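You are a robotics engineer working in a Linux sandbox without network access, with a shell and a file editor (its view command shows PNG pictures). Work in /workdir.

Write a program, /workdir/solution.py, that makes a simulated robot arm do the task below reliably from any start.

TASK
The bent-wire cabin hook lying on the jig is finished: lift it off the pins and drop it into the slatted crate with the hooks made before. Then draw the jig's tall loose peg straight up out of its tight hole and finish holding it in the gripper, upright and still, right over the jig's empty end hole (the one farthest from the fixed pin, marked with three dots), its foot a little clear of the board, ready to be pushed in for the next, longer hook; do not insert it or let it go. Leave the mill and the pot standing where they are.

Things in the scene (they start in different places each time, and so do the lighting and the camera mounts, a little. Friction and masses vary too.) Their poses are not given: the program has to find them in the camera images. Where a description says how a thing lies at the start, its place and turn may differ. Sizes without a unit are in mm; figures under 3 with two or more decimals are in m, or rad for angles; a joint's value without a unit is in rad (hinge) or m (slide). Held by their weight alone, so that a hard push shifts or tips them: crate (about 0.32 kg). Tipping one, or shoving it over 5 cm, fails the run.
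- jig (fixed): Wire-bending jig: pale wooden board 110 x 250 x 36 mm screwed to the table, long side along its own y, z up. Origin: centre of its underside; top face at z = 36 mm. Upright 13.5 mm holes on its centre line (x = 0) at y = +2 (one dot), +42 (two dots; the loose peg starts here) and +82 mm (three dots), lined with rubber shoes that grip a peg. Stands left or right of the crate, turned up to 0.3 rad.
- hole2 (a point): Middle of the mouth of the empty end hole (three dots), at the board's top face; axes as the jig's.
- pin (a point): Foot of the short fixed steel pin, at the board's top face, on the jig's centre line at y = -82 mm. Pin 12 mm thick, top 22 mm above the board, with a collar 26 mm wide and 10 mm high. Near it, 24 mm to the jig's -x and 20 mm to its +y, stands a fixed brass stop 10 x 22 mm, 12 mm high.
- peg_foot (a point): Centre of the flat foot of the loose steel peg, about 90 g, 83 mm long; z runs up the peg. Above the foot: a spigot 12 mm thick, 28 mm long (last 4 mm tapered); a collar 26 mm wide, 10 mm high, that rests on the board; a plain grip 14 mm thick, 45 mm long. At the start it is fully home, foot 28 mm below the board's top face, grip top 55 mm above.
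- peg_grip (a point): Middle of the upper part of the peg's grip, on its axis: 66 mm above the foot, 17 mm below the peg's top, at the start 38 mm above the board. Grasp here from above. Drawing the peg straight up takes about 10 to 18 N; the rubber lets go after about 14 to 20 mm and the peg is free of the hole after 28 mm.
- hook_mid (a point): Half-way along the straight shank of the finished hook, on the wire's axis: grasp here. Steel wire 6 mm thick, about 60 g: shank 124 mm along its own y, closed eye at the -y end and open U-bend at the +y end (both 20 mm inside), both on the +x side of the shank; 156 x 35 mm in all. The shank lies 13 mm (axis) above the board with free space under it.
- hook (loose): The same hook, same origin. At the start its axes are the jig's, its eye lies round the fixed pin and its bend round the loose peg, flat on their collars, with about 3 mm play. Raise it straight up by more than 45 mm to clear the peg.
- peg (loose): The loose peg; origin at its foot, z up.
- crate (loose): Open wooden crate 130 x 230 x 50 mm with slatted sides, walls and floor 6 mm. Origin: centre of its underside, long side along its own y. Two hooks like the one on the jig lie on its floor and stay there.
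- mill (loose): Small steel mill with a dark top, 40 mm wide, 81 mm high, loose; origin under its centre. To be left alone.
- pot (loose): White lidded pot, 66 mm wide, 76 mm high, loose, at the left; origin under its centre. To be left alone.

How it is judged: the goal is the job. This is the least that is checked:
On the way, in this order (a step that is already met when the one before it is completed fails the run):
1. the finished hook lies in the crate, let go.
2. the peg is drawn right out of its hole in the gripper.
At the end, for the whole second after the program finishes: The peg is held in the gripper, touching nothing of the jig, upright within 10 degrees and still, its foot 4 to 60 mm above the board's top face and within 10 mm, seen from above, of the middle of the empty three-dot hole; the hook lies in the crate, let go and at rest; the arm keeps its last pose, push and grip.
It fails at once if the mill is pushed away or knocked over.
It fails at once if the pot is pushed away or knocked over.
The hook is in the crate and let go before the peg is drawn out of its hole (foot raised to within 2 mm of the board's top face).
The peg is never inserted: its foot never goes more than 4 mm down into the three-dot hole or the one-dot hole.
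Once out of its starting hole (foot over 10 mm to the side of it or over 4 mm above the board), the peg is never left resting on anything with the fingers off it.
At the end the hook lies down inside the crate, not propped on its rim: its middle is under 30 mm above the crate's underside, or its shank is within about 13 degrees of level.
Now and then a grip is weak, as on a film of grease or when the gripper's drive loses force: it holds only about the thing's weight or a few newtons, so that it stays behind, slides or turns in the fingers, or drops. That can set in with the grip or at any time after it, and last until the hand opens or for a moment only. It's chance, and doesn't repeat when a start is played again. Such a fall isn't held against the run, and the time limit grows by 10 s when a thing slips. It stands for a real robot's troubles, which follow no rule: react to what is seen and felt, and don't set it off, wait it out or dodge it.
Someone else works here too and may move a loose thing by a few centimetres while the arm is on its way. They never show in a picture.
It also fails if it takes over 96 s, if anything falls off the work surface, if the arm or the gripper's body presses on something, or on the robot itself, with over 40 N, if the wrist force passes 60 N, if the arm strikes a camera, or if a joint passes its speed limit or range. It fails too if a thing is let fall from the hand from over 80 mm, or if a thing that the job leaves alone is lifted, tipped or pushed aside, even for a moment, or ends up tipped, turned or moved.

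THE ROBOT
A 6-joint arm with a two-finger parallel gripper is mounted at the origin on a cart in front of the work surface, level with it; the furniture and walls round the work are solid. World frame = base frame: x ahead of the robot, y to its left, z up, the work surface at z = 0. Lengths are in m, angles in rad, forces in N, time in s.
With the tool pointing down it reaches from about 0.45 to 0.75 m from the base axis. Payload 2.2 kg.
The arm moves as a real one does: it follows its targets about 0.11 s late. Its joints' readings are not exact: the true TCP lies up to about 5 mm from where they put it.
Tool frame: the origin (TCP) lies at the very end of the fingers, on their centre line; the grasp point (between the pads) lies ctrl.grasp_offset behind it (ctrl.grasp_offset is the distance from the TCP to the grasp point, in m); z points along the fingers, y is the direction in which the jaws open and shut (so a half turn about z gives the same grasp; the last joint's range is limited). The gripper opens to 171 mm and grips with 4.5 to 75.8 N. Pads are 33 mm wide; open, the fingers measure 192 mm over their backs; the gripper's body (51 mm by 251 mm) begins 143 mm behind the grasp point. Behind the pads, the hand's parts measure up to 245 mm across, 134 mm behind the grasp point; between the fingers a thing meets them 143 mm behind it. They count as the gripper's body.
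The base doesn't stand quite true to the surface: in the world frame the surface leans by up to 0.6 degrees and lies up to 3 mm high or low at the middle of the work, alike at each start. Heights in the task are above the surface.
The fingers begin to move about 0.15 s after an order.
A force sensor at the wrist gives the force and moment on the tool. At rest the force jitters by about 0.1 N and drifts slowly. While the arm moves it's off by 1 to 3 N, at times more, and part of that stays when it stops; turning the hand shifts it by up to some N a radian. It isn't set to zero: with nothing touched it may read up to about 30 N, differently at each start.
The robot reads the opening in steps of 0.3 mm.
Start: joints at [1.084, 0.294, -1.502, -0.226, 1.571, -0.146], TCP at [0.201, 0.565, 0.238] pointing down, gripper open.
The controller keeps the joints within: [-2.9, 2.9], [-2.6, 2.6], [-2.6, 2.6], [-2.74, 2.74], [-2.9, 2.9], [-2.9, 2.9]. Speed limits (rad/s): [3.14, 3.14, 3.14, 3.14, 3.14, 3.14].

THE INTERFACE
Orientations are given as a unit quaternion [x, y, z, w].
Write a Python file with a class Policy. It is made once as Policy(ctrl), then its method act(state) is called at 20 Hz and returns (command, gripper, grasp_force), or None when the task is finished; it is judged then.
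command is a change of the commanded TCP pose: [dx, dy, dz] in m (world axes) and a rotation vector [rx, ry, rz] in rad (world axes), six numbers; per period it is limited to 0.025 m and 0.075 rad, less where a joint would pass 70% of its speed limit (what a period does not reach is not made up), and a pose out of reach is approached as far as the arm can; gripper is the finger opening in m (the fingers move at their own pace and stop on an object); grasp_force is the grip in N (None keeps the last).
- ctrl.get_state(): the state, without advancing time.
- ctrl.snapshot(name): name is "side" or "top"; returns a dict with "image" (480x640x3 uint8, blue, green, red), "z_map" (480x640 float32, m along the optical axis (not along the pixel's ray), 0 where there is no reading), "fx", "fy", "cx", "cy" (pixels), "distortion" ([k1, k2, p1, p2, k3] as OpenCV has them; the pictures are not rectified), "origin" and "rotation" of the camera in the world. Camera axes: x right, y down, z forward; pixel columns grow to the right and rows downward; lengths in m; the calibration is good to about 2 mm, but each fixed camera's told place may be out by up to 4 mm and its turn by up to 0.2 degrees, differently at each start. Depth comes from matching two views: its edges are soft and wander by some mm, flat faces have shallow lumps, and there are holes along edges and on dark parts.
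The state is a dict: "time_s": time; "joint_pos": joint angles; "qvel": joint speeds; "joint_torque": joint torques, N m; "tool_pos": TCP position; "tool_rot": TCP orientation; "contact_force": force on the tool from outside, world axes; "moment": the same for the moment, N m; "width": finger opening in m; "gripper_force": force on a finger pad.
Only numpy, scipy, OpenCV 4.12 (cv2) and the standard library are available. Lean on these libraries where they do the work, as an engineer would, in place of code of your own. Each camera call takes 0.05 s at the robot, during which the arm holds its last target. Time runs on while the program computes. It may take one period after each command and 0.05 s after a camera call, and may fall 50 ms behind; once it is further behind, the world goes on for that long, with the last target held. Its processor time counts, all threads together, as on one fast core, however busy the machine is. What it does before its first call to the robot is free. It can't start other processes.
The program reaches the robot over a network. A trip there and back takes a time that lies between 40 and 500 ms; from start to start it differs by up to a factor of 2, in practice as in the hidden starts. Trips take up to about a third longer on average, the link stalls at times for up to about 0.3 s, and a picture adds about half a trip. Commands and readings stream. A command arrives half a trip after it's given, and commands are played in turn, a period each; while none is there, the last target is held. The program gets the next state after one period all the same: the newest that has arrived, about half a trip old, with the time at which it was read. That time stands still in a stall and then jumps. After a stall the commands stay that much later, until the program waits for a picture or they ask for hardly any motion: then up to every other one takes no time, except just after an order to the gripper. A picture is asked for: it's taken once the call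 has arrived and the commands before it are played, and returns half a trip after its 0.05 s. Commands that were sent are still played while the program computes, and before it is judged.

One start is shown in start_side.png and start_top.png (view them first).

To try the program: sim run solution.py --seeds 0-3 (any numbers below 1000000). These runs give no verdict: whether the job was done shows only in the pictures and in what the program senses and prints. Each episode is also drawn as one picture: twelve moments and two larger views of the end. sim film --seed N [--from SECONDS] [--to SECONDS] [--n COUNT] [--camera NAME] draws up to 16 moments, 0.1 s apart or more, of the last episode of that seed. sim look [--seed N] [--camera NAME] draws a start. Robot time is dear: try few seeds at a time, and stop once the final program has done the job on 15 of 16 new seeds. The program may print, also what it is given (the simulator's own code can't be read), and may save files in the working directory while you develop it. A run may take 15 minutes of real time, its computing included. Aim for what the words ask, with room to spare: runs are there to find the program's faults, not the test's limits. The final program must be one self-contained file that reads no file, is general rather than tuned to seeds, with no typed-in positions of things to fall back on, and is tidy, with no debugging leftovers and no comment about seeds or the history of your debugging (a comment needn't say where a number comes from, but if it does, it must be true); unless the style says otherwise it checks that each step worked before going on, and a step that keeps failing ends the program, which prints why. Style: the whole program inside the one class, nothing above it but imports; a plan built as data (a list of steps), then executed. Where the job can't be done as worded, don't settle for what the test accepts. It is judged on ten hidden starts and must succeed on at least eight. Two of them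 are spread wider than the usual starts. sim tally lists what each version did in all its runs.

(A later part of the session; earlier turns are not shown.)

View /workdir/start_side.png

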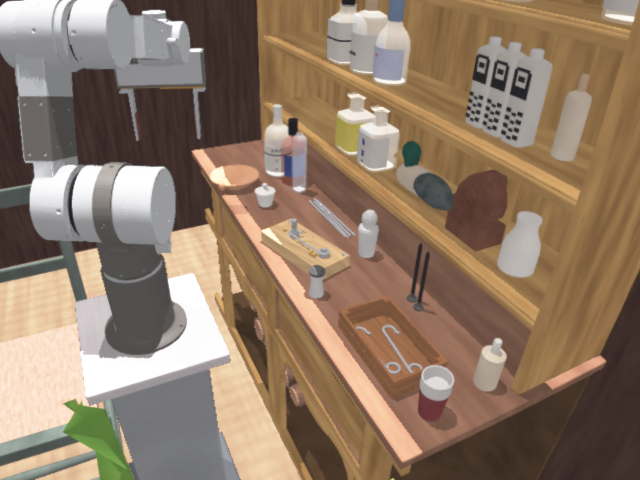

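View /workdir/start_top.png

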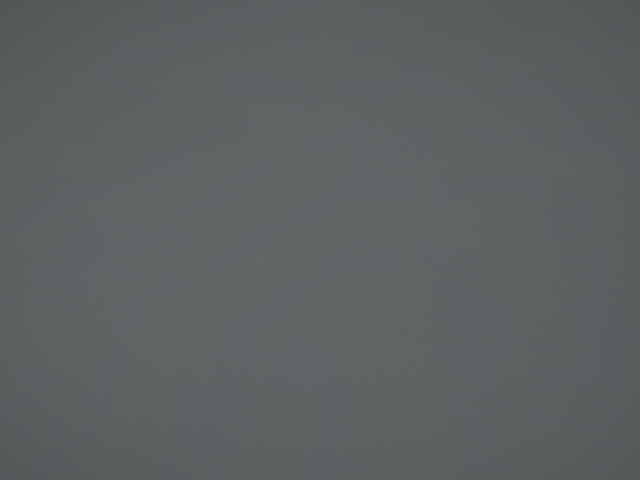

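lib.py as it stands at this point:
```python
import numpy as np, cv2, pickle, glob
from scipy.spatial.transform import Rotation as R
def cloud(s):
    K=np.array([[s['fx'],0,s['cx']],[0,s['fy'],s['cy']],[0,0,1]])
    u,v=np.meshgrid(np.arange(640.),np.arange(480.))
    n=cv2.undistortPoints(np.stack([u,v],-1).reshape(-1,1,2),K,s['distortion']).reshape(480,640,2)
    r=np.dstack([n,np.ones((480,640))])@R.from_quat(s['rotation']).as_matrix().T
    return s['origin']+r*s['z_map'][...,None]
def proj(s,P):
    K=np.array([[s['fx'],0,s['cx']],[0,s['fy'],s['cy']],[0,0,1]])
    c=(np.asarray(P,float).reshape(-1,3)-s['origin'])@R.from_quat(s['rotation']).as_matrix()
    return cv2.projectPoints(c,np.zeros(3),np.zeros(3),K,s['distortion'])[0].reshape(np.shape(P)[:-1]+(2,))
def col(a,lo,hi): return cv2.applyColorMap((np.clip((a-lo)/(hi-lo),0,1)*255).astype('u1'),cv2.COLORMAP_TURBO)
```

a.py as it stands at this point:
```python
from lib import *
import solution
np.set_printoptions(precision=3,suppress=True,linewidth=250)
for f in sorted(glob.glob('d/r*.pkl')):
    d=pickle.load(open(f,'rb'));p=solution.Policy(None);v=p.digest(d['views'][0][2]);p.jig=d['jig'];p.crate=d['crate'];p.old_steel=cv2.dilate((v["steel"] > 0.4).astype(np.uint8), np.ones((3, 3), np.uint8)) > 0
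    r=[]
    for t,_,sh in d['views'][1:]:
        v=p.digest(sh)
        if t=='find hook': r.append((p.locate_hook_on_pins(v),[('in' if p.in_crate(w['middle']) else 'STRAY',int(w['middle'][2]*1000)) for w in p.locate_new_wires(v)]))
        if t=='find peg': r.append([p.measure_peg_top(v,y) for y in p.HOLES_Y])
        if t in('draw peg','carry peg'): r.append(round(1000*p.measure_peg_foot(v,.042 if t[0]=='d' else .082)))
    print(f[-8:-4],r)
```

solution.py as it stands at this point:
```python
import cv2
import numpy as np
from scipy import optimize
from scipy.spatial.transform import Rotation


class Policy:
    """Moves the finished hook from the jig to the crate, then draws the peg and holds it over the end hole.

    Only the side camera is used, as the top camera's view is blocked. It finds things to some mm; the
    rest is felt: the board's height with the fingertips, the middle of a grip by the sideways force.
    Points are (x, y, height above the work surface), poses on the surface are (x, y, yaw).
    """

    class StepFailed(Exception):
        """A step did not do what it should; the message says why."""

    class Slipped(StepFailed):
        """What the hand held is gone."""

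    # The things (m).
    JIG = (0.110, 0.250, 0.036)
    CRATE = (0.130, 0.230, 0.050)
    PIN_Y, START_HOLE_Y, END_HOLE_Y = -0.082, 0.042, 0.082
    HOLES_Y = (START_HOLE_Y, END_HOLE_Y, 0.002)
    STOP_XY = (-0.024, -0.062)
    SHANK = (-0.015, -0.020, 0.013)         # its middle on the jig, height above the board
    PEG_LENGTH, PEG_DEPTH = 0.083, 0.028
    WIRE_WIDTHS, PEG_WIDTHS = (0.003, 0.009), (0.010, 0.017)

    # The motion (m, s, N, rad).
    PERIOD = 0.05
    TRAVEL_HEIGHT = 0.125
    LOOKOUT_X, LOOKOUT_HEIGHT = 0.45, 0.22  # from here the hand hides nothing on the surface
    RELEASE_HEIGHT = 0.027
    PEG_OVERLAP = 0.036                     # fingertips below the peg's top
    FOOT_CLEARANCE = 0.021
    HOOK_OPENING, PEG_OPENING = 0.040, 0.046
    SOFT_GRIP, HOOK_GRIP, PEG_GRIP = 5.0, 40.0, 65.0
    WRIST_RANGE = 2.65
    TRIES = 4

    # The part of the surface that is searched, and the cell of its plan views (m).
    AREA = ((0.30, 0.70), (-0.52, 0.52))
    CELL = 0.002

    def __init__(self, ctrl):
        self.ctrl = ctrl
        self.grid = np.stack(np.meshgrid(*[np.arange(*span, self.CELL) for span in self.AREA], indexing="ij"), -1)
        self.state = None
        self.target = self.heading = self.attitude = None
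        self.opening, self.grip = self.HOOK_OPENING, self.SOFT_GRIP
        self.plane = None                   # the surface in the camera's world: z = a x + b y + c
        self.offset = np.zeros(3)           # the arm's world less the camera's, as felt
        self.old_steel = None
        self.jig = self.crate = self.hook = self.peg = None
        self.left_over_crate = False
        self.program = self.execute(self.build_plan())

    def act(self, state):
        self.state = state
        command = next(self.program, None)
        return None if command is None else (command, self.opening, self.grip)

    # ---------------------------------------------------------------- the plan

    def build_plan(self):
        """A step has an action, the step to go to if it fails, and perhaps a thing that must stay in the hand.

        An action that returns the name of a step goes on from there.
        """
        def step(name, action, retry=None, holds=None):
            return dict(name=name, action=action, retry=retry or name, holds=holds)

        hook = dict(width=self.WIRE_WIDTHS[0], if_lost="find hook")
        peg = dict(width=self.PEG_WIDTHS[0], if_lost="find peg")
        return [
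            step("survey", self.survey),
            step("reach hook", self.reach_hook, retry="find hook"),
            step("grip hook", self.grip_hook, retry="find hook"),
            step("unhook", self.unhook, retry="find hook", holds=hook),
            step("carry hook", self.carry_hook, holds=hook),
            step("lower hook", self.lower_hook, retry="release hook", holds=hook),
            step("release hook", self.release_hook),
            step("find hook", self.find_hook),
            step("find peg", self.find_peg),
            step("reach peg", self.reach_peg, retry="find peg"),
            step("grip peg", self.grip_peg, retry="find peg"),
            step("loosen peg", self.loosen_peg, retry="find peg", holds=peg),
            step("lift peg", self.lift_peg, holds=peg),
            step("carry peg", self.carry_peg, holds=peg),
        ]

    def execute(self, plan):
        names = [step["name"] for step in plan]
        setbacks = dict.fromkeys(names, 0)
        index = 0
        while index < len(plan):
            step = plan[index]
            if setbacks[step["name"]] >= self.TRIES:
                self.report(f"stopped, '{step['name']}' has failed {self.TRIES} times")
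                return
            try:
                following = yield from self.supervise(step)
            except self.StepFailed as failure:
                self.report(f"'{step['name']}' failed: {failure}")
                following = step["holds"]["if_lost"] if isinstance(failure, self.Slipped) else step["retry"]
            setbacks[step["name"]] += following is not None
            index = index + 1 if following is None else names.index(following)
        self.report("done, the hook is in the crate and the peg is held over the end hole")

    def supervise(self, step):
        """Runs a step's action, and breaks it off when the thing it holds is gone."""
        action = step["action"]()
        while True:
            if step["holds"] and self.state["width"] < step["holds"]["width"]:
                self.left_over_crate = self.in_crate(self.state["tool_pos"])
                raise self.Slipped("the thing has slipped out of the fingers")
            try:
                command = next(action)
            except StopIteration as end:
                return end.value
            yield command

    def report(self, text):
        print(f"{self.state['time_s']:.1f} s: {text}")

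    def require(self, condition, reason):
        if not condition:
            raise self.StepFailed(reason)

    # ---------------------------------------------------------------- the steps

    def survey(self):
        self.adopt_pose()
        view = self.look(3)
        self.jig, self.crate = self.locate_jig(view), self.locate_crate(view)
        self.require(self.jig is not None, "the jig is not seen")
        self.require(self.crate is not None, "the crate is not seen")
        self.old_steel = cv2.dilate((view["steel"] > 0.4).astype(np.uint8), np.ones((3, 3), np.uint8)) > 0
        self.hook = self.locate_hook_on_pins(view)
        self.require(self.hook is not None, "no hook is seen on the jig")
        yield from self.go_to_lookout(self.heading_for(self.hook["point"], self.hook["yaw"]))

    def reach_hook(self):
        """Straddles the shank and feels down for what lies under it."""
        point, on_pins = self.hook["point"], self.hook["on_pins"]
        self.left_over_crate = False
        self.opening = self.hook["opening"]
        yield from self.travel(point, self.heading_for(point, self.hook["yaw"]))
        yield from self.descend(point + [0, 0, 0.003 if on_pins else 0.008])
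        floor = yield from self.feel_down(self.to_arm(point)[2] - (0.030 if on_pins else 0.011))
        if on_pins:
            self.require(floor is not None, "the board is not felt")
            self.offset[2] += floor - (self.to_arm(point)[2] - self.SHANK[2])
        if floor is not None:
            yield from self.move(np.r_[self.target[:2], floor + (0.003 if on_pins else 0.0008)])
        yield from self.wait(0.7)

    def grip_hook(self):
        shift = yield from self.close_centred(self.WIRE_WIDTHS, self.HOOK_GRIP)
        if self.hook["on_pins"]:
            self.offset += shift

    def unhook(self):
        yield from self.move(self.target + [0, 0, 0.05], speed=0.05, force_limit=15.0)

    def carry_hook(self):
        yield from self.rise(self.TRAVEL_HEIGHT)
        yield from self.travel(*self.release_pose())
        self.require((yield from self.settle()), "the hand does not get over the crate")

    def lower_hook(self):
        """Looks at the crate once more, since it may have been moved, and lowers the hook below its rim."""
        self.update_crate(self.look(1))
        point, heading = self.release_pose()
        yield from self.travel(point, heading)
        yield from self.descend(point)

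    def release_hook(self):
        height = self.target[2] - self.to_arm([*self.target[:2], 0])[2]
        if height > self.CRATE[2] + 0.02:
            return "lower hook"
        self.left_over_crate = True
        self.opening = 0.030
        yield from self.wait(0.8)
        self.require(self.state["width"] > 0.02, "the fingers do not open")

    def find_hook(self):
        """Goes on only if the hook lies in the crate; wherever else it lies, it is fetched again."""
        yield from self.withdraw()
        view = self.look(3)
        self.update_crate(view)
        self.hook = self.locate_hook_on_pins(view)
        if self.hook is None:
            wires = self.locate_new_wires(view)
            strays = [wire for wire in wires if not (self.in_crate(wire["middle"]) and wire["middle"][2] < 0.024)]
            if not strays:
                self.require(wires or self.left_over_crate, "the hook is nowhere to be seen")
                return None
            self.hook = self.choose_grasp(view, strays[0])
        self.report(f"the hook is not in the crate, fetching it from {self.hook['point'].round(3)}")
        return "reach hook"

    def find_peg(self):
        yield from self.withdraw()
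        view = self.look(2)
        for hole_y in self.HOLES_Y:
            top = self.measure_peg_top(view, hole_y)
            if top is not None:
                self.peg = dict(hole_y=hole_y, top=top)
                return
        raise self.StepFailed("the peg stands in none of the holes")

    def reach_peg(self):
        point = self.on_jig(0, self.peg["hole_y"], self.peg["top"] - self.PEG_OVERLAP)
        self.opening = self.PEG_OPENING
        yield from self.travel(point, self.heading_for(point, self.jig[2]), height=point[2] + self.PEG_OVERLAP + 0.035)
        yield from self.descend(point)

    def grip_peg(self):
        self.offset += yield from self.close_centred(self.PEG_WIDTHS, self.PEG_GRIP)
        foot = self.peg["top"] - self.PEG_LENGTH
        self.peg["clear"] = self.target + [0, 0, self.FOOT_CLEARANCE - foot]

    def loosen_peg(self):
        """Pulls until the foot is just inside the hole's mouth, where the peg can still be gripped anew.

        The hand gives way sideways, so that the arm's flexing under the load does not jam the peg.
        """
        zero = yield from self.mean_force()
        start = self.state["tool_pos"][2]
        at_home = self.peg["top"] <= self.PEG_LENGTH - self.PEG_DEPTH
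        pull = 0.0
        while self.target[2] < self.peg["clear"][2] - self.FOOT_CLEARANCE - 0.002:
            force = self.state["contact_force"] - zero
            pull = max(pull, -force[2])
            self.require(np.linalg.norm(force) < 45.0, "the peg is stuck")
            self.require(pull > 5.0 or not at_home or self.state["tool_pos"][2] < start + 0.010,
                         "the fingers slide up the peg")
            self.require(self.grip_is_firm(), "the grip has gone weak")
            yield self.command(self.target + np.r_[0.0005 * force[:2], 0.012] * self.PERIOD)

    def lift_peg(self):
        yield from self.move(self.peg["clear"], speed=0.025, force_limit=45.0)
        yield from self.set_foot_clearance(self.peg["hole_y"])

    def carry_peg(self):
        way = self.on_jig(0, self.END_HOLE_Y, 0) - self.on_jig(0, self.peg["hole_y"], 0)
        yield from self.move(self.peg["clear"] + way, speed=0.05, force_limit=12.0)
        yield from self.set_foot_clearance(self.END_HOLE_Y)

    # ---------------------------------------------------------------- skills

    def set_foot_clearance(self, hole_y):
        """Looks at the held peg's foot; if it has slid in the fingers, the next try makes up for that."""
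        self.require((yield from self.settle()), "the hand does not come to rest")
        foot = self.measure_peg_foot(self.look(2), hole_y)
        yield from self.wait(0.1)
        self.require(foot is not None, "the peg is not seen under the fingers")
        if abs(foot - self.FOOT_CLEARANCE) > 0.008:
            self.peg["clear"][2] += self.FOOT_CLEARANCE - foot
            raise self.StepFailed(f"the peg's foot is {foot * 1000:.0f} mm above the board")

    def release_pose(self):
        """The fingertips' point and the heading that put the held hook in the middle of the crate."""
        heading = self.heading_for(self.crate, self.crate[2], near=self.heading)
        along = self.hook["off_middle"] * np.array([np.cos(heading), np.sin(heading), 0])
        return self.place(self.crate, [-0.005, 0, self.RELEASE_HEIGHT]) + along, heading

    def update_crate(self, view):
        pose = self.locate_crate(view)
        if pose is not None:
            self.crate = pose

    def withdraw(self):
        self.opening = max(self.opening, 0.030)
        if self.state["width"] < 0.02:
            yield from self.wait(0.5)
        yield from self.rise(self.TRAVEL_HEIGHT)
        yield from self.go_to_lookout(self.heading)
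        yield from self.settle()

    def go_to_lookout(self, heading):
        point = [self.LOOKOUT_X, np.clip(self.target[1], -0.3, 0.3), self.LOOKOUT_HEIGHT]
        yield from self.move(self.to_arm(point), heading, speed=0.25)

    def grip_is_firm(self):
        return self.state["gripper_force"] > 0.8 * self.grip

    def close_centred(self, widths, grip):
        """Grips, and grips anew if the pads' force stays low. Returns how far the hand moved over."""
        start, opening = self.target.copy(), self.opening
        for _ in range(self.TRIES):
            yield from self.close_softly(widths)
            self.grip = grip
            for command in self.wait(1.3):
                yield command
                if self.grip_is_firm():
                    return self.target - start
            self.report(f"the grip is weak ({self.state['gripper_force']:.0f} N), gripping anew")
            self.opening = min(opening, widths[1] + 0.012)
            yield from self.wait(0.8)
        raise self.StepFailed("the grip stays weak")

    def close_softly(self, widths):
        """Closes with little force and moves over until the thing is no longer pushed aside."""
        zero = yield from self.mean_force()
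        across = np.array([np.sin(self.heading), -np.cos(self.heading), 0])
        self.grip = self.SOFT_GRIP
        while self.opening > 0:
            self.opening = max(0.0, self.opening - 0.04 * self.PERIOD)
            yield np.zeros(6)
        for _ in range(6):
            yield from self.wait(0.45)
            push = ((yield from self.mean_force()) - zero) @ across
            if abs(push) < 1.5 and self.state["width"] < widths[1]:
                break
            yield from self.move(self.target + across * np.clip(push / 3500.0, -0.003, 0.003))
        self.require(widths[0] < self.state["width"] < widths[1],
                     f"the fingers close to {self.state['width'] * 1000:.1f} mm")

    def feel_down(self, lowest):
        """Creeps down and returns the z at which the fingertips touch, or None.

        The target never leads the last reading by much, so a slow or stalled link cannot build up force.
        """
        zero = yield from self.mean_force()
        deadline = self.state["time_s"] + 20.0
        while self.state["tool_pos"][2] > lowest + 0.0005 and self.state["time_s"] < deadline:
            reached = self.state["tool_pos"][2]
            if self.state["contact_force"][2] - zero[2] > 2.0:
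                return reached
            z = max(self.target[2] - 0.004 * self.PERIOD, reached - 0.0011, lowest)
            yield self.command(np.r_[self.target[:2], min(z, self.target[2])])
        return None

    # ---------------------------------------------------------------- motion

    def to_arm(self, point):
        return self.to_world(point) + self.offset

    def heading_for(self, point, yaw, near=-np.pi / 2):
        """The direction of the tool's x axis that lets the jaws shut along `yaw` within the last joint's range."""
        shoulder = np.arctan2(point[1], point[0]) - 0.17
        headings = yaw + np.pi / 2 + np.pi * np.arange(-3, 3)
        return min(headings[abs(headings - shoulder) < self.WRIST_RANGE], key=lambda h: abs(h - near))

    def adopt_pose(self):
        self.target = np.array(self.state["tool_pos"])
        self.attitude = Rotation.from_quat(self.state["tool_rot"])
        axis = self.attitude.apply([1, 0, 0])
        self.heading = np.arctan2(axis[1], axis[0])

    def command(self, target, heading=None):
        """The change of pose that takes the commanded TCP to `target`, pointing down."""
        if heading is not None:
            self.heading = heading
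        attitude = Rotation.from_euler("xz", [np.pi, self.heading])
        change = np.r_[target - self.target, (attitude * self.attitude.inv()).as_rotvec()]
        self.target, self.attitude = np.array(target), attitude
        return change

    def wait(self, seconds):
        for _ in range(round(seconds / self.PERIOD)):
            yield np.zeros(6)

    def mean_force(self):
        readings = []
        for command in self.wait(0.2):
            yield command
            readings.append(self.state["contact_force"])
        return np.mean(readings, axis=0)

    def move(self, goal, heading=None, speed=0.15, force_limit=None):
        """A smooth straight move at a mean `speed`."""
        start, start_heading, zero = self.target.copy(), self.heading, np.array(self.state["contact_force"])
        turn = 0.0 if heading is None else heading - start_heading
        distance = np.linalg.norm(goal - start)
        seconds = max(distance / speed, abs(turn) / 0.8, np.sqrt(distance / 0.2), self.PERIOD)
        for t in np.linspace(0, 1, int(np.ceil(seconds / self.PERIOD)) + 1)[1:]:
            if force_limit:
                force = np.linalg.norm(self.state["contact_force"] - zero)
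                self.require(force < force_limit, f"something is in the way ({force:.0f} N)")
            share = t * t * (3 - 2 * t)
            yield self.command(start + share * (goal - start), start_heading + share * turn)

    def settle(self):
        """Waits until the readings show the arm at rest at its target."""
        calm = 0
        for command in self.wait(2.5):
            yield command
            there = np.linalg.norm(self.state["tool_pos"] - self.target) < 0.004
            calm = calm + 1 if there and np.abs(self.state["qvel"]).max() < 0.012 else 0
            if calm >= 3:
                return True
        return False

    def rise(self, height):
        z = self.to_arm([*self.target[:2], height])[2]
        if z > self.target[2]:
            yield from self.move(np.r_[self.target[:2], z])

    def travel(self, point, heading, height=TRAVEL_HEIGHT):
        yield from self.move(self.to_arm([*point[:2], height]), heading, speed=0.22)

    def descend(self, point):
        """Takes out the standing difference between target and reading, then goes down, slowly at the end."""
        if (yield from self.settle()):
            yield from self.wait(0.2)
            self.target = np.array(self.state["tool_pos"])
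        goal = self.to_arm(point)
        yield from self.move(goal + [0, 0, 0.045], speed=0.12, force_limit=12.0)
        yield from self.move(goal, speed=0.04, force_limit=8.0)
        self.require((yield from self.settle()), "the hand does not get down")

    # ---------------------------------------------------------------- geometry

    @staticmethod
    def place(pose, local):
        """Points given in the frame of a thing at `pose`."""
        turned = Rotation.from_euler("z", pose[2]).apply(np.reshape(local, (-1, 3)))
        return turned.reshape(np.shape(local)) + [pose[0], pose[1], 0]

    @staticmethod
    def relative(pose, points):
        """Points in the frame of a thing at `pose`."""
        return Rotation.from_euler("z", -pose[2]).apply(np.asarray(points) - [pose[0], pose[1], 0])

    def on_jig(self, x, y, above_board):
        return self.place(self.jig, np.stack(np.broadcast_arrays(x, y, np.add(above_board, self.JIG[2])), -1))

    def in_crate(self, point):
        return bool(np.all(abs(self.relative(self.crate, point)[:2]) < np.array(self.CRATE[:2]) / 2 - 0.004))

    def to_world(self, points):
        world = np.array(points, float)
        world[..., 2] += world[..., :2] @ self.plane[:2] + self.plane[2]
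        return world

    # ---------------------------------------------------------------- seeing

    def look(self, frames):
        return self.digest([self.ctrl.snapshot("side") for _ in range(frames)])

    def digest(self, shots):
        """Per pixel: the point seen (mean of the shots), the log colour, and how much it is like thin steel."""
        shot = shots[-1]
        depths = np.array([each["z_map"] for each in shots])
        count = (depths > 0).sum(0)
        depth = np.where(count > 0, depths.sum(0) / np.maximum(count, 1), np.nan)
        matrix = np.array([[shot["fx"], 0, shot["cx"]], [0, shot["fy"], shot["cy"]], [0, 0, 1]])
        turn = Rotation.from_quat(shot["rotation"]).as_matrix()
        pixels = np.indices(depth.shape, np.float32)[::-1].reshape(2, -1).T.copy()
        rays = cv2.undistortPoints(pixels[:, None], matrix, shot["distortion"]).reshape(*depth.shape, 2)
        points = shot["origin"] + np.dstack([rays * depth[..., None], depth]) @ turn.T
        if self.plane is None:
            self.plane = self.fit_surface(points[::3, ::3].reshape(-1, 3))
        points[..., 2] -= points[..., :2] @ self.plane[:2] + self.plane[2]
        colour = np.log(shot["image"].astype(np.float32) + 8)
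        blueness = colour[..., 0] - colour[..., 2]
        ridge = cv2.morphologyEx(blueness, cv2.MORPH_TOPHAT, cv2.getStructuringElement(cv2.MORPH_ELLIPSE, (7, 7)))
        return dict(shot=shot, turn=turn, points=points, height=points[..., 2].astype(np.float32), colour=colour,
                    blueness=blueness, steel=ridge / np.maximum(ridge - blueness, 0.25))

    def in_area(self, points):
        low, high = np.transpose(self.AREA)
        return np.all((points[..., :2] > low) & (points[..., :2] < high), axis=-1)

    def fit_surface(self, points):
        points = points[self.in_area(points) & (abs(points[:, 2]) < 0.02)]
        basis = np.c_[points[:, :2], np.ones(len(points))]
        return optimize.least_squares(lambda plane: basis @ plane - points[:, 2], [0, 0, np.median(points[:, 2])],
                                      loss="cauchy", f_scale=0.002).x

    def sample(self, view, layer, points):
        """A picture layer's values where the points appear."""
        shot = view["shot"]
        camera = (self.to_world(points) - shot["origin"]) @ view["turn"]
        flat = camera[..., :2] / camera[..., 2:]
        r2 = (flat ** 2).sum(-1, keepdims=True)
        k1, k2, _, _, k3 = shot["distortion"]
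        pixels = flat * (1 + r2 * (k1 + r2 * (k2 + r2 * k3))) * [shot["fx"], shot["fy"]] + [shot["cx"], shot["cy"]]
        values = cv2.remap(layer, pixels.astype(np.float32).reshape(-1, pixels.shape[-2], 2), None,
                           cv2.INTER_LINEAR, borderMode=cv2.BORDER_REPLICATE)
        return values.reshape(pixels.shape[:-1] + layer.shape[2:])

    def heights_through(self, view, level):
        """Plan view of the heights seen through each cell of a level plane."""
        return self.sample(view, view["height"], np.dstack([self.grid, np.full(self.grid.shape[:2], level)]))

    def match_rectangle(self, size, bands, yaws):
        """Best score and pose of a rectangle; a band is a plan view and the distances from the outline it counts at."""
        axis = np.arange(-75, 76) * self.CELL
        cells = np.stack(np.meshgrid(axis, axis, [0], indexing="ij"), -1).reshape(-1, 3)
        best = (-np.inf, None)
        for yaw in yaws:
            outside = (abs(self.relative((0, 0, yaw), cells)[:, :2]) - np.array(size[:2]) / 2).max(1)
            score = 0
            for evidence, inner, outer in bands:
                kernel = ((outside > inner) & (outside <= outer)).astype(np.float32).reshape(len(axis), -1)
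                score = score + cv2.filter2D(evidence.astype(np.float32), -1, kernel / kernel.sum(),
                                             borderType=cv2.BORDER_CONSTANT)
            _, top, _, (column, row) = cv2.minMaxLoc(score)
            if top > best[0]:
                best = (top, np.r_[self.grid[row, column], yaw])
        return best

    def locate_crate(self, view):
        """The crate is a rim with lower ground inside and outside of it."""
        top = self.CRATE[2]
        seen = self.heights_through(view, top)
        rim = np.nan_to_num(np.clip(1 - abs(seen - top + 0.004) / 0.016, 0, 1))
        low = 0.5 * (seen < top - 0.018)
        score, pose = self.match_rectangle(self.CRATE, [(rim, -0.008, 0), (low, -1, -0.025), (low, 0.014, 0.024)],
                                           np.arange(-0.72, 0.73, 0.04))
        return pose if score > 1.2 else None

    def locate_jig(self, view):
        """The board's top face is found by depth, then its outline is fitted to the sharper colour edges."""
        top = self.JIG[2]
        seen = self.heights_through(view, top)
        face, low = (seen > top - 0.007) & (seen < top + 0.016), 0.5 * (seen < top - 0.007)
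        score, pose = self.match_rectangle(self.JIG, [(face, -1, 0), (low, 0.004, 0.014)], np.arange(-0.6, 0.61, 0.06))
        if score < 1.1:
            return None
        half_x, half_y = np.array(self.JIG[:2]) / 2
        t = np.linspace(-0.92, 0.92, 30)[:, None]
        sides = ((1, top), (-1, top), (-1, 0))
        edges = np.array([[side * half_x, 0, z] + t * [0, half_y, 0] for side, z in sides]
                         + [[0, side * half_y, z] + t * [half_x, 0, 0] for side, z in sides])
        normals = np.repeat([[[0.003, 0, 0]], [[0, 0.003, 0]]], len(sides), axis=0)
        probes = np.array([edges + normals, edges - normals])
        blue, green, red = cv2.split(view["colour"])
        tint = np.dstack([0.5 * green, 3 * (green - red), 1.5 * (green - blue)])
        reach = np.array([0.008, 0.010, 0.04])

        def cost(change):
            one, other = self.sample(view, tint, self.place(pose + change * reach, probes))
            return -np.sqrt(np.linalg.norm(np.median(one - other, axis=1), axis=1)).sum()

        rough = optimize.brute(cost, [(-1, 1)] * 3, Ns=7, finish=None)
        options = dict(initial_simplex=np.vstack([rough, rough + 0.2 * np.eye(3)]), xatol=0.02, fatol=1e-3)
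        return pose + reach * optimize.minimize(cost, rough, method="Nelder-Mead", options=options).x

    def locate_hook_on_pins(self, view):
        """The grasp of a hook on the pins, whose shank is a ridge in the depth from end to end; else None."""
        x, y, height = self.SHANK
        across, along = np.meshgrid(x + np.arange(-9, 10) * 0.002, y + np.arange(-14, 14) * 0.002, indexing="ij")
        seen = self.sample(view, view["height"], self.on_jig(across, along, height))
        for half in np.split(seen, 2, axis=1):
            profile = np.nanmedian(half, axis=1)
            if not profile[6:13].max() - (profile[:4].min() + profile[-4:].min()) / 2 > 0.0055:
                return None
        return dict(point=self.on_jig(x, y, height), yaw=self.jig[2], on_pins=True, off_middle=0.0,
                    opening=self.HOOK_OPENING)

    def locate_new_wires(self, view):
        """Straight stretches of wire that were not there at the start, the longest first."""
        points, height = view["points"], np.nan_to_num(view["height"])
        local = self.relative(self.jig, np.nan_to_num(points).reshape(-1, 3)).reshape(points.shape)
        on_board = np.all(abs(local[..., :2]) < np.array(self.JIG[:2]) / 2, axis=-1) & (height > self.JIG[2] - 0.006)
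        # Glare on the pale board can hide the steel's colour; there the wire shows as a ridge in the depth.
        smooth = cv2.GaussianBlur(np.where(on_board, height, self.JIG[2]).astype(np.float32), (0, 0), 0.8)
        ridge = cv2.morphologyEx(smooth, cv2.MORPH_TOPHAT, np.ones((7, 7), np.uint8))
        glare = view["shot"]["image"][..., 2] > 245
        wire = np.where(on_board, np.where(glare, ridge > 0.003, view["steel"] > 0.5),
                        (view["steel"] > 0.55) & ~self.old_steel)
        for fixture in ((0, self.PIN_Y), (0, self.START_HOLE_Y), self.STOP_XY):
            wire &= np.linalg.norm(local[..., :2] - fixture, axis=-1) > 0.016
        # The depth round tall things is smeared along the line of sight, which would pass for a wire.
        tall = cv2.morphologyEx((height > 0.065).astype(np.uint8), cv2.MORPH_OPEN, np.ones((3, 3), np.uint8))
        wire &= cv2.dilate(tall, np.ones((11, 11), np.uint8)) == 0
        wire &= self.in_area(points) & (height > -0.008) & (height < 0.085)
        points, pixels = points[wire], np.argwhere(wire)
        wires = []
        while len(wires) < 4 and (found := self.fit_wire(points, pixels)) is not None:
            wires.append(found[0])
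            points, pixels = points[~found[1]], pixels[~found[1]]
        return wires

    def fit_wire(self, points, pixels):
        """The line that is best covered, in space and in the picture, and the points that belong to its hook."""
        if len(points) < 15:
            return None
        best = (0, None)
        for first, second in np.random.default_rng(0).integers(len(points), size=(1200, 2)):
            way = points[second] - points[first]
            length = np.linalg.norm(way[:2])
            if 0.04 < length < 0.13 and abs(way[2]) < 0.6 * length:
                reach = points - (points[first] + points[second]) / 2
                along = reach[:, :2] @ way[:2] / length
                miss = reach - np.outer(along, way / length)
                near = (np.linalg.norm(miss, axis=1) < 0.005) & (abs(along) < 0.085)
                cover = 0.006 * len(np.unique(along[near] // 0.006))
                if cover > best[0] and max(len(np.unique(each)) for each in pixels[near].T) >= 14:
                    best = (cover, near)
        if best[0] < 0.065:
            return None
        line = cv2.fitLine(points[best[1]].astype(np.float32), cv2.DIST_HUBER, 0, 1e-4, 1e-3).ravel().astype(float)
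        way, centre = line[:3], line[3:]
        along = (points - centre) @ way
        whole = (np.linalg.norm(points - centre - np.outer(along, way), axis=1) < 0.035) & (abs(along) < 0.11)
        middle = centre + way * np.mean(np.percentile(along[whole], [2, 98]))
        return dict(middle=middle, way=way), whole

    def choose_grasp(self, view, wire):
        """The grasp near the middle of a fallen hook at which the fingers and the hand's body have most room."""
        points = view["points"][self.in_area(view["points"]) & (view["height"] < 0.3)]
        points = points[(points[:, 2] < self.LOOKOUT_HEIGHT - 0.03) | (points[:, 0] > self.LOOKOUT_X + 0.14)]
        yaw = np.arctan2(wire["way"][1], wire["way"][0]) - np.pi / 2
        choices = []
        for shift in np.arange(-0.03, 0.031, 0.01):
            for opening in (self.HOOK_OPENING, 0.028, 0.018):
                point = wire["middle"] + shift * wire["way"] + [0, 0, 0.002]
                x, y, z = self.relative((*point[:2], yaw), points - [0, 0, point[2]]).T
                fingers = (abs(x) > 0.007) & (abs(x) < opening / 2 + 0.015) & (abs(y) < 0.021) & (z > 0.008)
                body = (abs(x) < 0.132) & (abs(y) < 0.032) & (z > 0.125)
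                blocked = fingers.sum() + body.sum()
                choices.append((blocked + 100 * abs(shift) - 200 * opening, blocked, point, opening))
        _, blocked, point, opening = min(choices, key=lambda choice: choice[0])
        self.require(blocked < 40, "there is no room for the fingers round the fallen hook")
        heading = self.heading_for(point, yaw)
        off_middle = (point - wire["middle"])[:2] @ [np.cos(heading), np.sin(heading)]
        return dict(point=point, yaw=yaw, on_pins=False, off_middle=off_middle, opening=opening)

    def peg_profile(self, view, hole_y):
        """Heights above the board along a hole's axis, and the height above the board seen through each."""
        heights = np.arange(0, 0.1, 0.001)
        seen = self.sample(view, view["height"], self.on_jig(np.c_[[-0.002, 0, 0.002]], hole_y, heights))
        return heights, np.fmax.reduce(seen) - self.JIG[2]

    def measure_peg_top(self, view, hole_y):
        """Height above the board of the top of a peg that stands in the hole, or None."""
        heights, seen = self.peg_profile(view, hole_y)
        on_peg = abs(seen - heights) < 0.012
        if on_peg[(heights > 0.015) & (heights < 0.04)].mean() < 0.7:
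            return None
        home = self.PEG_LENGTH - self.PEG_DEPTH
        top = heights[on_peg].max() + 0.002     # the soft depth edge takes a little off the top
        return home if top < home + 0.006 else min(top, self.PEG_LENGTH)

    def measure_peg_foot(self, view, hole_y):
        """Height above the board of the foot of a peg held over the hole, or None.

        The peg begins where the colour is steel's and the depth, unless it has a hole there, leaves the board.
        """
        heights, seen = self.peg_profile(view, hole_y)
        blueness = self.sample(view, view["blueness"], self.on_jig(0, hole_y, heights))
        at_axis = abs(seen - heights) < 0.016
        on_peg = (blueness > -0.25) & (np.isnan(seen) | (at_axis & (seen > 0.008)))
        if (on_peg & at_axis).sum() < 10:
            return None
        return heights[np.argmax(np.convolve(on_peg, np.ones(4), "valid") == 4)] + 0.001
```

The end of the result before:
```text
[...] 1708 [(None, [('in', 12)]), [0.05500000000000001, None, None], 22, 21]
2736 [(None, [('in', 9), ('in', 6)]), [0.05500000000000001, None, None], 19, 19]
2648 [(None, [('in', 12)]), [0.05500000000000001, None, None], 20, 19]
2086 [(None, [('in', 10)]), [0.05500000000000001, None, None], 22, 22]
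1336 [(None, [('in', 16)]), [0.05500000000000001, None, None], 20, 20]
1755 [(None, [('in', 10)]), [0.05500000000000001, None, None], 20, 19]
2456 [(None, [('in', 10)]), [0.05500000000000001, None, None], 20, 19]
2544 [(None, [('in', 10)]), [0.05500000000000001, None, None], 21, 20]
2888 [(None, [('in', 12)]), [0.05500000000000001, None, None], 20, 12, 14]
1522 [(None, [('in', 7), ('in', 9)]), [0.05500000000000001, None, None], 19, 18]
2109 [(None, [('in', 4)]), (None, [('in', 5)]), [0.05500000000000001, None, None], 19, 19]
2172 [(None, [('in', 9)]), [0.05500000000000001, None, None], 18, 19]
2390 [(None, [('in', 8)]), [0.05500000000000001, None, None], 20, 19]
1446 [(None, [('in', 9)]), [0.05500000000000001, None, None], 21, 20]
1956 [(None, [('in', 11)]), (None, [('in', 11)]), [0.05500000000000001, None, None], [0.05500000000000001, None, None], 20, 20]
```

```bash
cd /workdir; sed -i 's/if height > self.CRATE\[2\] + 0.02:/if height > self.CRATE[2] + 0.025:/' solution.py; cat > faulttail.py <<'E'

_B2 = Policy
class Policy(_B2):
    CASES={247:('unhook',.03),274:('carry',.08),171:('carry',.3),265:('carry',.62),246:('carry',.75),176:('carry',.2),209:('peg',.022),134:('carry',.45)}
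    def fault(self,r):
        if self.jig is None: return r
        kind,x=self.CASES[min(self.CASES,key=lambda k:abs(k-abs(self.jig[1])*1000))]
        if not self.fired:
            z=self.target[2]-self.log[self.t0][2][2]
            if kind=='unhook': hit=self.tag=='unhook' and z>x
            elif kind=='peg': hit=self.tag=='loosen peg' and z>x
            else: hit=self.tag=='carry hook' and (self.target[1]-self.hook['point'][1])/(self.crate[1]-self.hook['point'][1])>x
            if hit: self.fired=1; print('FAULT',kind,x,self.state['time_s'])
        if 0<self.fired<6:
            self.fired+=1; return r[0],0.02,r[2]
        return r
E
cat solution.py devtail.py faulttail.py > devf.py; sim run devf.py --seeds 2-9 | grep -v -e drawn -e printed -e '^    foot' | sed 's/peaks.*limit)://'
cat > fv.py <<'E'
from lib import *
import sys
o=[]
for f in sorted(glob.glob('d/r*.pkl'))[-int(sys.argv[1]):]:
    d=pickle.load(open(f,'rb'));V=[v for v in d['views'] if v[0]=='find hook']
    for v in (V[0],d['views'][-1]):
        im=cv2.resize(v[2][-1]['image'][170:400,230:470],None,fx=2.2,fy=2.2,interpolation=cv2.INTER_CUBIC);cv2.putText(im,f[-9:-4]+' %.0f'%v[1],(2,15),0,.6,(0,255,0));o.append(im)
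while len(o)%4:o.append(o[0]*0)
cv2.imwrite('a.png',np.vstack([np.hstack(o[i:i+4]) for i in range(0,len(o),4)]))
E
python3 fv.py 8
```

View /workdir/a.png

```text
seed 2: ran (69.2 s, 2.11 s of it while the program computed)
   {'wrist_N': 28.59, 'joint_speed': 0.29}; upsets: ['crate was moved 19 mm at 39.5 s']
    FAULT unhook 0.03 20.4833
    21.3 s: 'carry hook' failed: the thing has slipped out of the fingers
    23.2 s: the hook is not in the crate, fetching it from [0.449 0.231 0.049]
    58.3 s: the grip is weak (4 N), gripping anew
    67.7 s: done, the hook is in the crate and the peg is held over the end hole
    d/r1799222971_2466.pkl jig [ 0.468  0.247 -0.245] crate [ 0.474 -0.14  -0.28 ] offset [ 2.8 -0.7 -2.2] w 0.012800999999999998
    survey@0:2N/g0 reach_hook@6:31N/g0 grip_hook@16:5N/g0 unhook@20:3N/g7 carry_hook@21:3N/g0 find_hook@21:3N/g0 lower_hook@40:2N/g40 release_hook@45:1N/g0 find_peg@48:1N/g0 reach_peg@49:2N/g0 grip_peg@55:1N/g0 loosen_peg@61:28N/g65 lift_peg@63:12N/g65 carry_peg@66:2N/g65 q6 2.25
seed 3: ran (66.63 s, 2.21 s of it while the program computed)
   {'wrist_N': 30.61, 'joint_speed': 0.29}; upsets: ['crate was moved 25 mm at 4.0 s']
    FAULT carry 0.08 19.3167
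    20.2 s: 'carry hook' failed: the thing has slipped out of the fingers
    22.2 s: the hook is not in the crate, fetching it from [ 0.484 -0.181  0.036]
    65.0 s: done, the hook is in the crate and the peg is held over the end hole
    d/r1799222957_2736.pkl jig [ 0.514 -0.274  0.048] crate [ 0.43   0.296 -0.2  ] offset [-1.6 -0.1  8.1] w 0.012800999999999998
    survey@0:1N/g0 reach_hook@5:22N/g0 grip_hook@15:1N/g0 unhook@17:2N/g5 carry_hook@18:7N/g0 find_hook@20:5N/g0 lower_hook@39:3N/g40 release_hook@43:1N/g0 find_peg@46:1N/g0 reach_peg@48:2N/g0 grip_peg@55:9N/g0 loosen_peg@58:30N/g65 lift_peg@60:12N/g65 carry_peg@63:2N/g65 q6 2.22
seed 4: ran (65.78 s, 2.1 s of it while the program computed)
   {'wrist_N': 31.08, 'joint_speed': 0.29}
    FAULT carry 0.3 20.5833
    21.5 s: 'carry hook' failed: the thing has slipped out of the fingers
    23.3 s: the hook is not in the crate, fetching it from [ 0.465 -0.017  0.043]
    64.3 s: done, the hook is in the crate and the peg is held over the end hole
    d/r1799222968_1708.pkl jig [ 0.48   0.171 -0.251] crate [ 0.48 -0.18 -0.2 ] offset [ 3.4 -0.9  3.4] w 0.012800999999999998
    survey@0:3N/g0 reach_hook@5:19N/g0 grip_hook@14:8N/g0 unhook@19:3N/g40 carry_hook@20:3N/g0 find_hook@21:3N/g0 lower_hook@41:3N/g40 release_hook@45:1N/g0 find_peg@48:1N/g0 reach_peg@50:3N/g0 grip_peg@55:1N/g0 loosen_peg@57:32N/g65 lift_peg@60:13N/g65 carry_peg@62:2N/g65 q6 2.25
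seed 5: ran (65.83 s, 2.26 s of it while the program computed)
   {'wrist_N': 29.67, 'joint_speed': 0.29}
    FAULT carry 0.62 23.2333
    24.0 s: 'carry hook' failed: the thing has slipped out of the fingers
    25.8 s: the hook is not in the crate, fetching it from [0.452 0.15  0.023]
    64.4 s: done, the hook is in the crate and the peg is held over the end hole
    d/r1799222950_2648.pkl jig [ 0.458 -0.265 -0.13 ] crate [ 0.456  0.282 -0.28 ] offset [ 4.2 -0.6  0.4] w 0.012800999999999998
    survey@0:2N/g0 reach_hook@5:19N/g0 grip_hook@16:9N/g0 unhook@20:3N/g40 carry_hook@21:3N/g0 find_hook@24:3N/g0 lower_hook@42:3N/g40 release_hook@45:1N/g0 find_peg@48:1N/g0 reach_peg@50:2N/g0 grip_peg@56:1N/g0 loosen_peg@58:30N/g65 lift_peg@60:11N/g65 carry_peg@63:2N/g65 q6 2.25
seed 6: ran (42.73 s, 1.05 s of it while the program computed)
   {'wrist_N': 29.95, 'joint_speed': 0.29}
    FAULT carry 0.75 20.8667
    21.9 s: 'carry hook' failed: the thing has slipped out of the fingers
    41.1 s: done, the hook is in the crate and the peg is held over the end hole
    d/r1799223125_2456.pkl jig [ 0.462  0.246 -0.075] crate [ 0.466 -0.146 -0.12 ] offset [ 0.   0.  -1.9] w 0.012800999999999998
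    survey@0:2N/g0 reach_hook@6:20N/g0 grip_hook@16:1N/g0 unhook@18:2N/g40 carry_hook@19:3N/g0 find_hook@22:2N/g0 find_peg@24:1N/g0 reach_peg@26:3N/g0 grip_peg@32:1N/g0 loosen_peg@34:30N/g65 lift_peg@36:13N/g65 carry_peg@39:2N/g65 q6 2.11
seed 7: ran (62.48 s, 2.02 s of it while the program computed)
   {'wrist_N': 32.54, 'joint_speed': 0.29}
    FAULT carry 0.2 22.025
    22.9 s: 'carry hook' failed: the thing has slipped out of the fingers
    24.7 s: the hook is not in the crate, fetching it from [ 0.502 -0.055  0.038]
    42.7 s: 'lower hook' failed: something is in the way (10 N)
    61.0 s: done, the hook is in the crate and the peg is held over the end hole
    d/r1799223209_1755.pkl jig [ 0.512 -0.176 -0.168] crate [0.446 0.244 0.16 ] offset [ 5.8 -1.   1.1] w 0.012800999999999998
    survey@0:2N/g0 reach_hook@5:27N/g0 grip_hook@16:10N/g0 unhook@20:4N/g40 carry_hook@21:5N/g0 find_hook@23:4N/g0 lower_hook@40:4N/g40 release_hook@43:12N/g0 find_peg@46:1N/g0 reach_peg@47:3N/g0 grip_peg@52:1N/g0 loosen_peg@54:36N/g65 lift_peg@57:14N/g65 carry_peg@59:2N/g65 q6 2.17
seed 8: ran (49.73 s, 1.31 s of it while the program computed)
   {'wrist_N': 24.43, 'joint_speed': 0.28}; upsets: ['crate was moved 16 mm at 18.8 s']
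    36.9 s: the grip is weak (6 N), gripping anew
    FAULT peg 0.022 41.5583
    44.3 s: 'lift peg' failed: the peg's foot is 9 mm above the board
    48.2 s: done, the hook is in the crate and the peg is held over the end hole
    d/r1799223183_2086.pkl jig [0.46  0.209 0.172] crate [ 0.484 -0.126 -0.08 ] offset [0.5 0.1 5.2] w 0.012800999999999998
    survey@0:2N/g0 reach_hook@5:17N/g0 grip_hook@13:3N/g0 unhook@16:5N/g40 carry_hook@17:3N/g40 lower_hook@20:3N/g40 release_hook@24:2N/g0 find_hook@25:3N/g0 find_peg@27:2N/g0 reach_peg@28:4N/g0 grip_peg@34:3N/g0 loosen_peg@40:27N/g65 lift_peg@42:13N/g0 carry_peg@46:2N/g64 q6 1.83
seed 9: ran (63.68 s, 1.83 s of it while the program computed)
   {'wrist_N': 27.59, 'joint_speed': 0.33}; upsets: ['crate was moved 22 mm at 22.2 s']
    FAULT carry 0.45 21.55
    22.4 s: 'carry hook' failed: the thing has slipped out of the fingers
    24.4 s: the hook is not in the crate, fetching it from [0.44  0.088 0.005]
    62.2 s: done, the hook is in the crate and the peg is held over the end hole
    d/r1799223228_1336.pkl jig [ 0.471 -0.134  0.166] crate [0.472 0.262 0.28 ] offset [5.8 1.  4.1] w 0.012800999999999998
    survey@0:2N/g0 reach_hook@5:29N/g0 grip_hook@14:10N/g0 unhook@19:2N/g40 carry_hook@20:3N/g0 find_hook@22:3N/g0 lower_hook@40:5N/g40 release_hook@44:2N/g0 find_peg@47:1N/g0 reach_peg@48:2N/g0 grip_peg@53:1N/g0 loosen_peg@55:26N/g65 lift_peg@58:11N/g65 carry_peg@60:2N/g65 q6 1.83
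8 run
```

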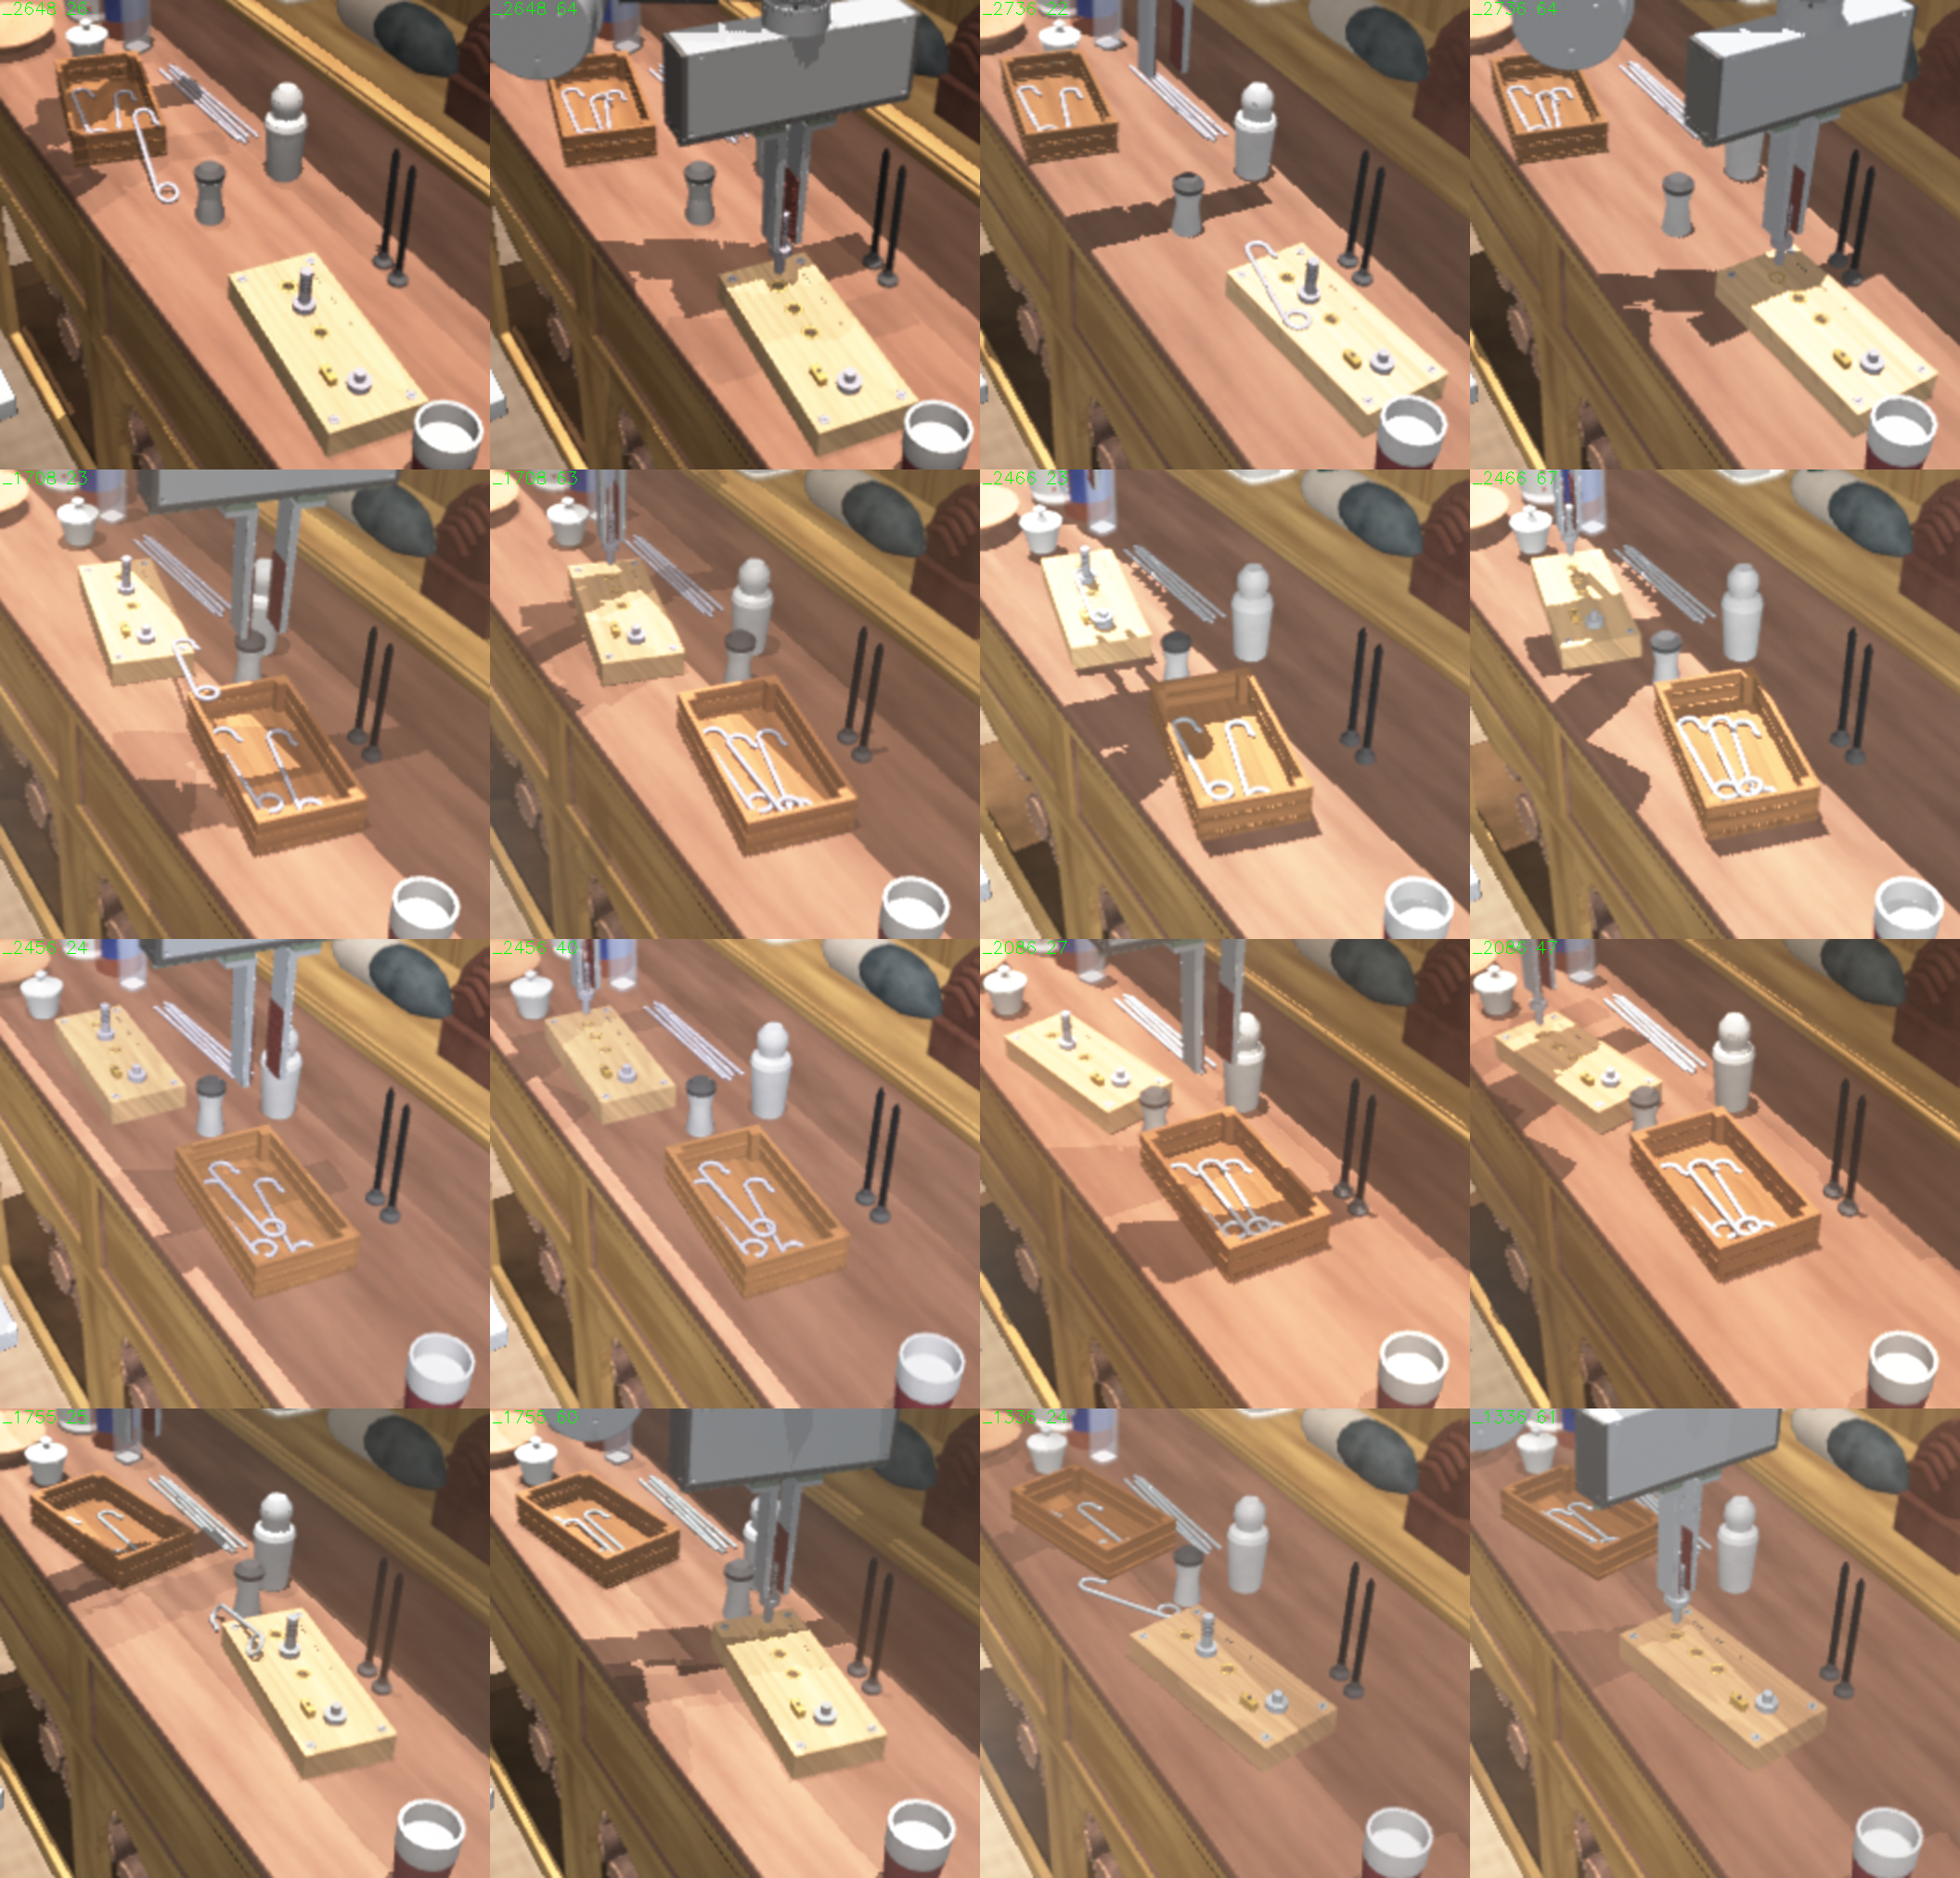

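```bash
cd /workdir; cat > a.py <<'E'
from lib import *
import solution
np.set_printoptions(precision=3,suppress=True,linewidth=250)
Q=[];X=[]
for i,f in enumerate(sorted(glob.glob('d/r*.pkl'))):
    d=pickle.load(open(f,'rb'))
    Q+=[l[1]['joint_pos'] for l in d['log']];X+=[l[1]['tool_pos'] for l in d['log']]
    if i<5:
        p=solution.Policy(None);v=p.digest(d['views'][0][2]);P=v['points'].reshape(-1,3);P=P[(abs(P[:,1])<.35)&(P[:,0]>.648)&(P[:,0]<.672)]
        print([np.percentile(P[(P[:,2]>a)&(P[:,2]<b),2],[2,50,98]) for a,b in((.12,.25),(.33,.5))])
Q=np.array(Q);X=np.array(X);r=np.hypot(X[:,0],X[:,1]);print(Q.min(0),Q.max(0))
for i in np.argsort(r)[[0,100,400,1500,4000]]: print(r[i],X[i],Q[i])
for j in (2,3): i=abs(Q[:,j]).argmax();print(j,r[i],X[i],Q[i])
E
python3 a.py
```

```text
[array([0.133, 0.176, 0.179]), array([0.395, 0.432, 0.436])]
[array([0.134, 0.177, 0.18 ]), array([0.398, 0.435, 0.437])]
[array([0.142, 0.176, 0.18 ]), array([0.403, 0.433, 0.438])]
[array([0.134, 0.177, 0.18 ]), array([0.397, 0.434, 0.436])]
[array([0.137, 0.177, 0.18 ]), array([0.4  , 0.434, 0.437])]
[-0.75  -0.168 -2.389 -1.325  1.561 -0.146] [ 1.084  0.594 -1.502 -0.22   1.575  2.345]
0.43471473292814244 [ 0.434 -0.016  0.165] [-0.235 -0.138 -2.256 -0.553  1.566  1.424]
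0.44946163343552115 [0.449 0.014 0.219] [-0.16  -0.167 -2.068 -0.328  1.565  1.497]
0.45455133807570985 [0.446 0.088 0.126] [ 0.006  0.027 -2.271 -0.73   1.566  1.008]
0.4678600608953545 [ 0.468 -0.018  0.124] [-0.224  0.076 -2.221 -0.723  1.566  1.69 ]
0.4850438428958285 [ 0.459 -0.156  0.037] [-0.505  0.397 -2.265 -1.093  1.566  0.899]
2 0.45458925672183315 [ 0.446  0.088 -0.   ] [ 0.006  0.503 -2.389 -1.325  1.565  1.008]
3 0.45458925672183315 [ 0.446  0.088 -0.   ] [ 0.006  0.503 -2.389 -1.325  1.565  1.008]
```

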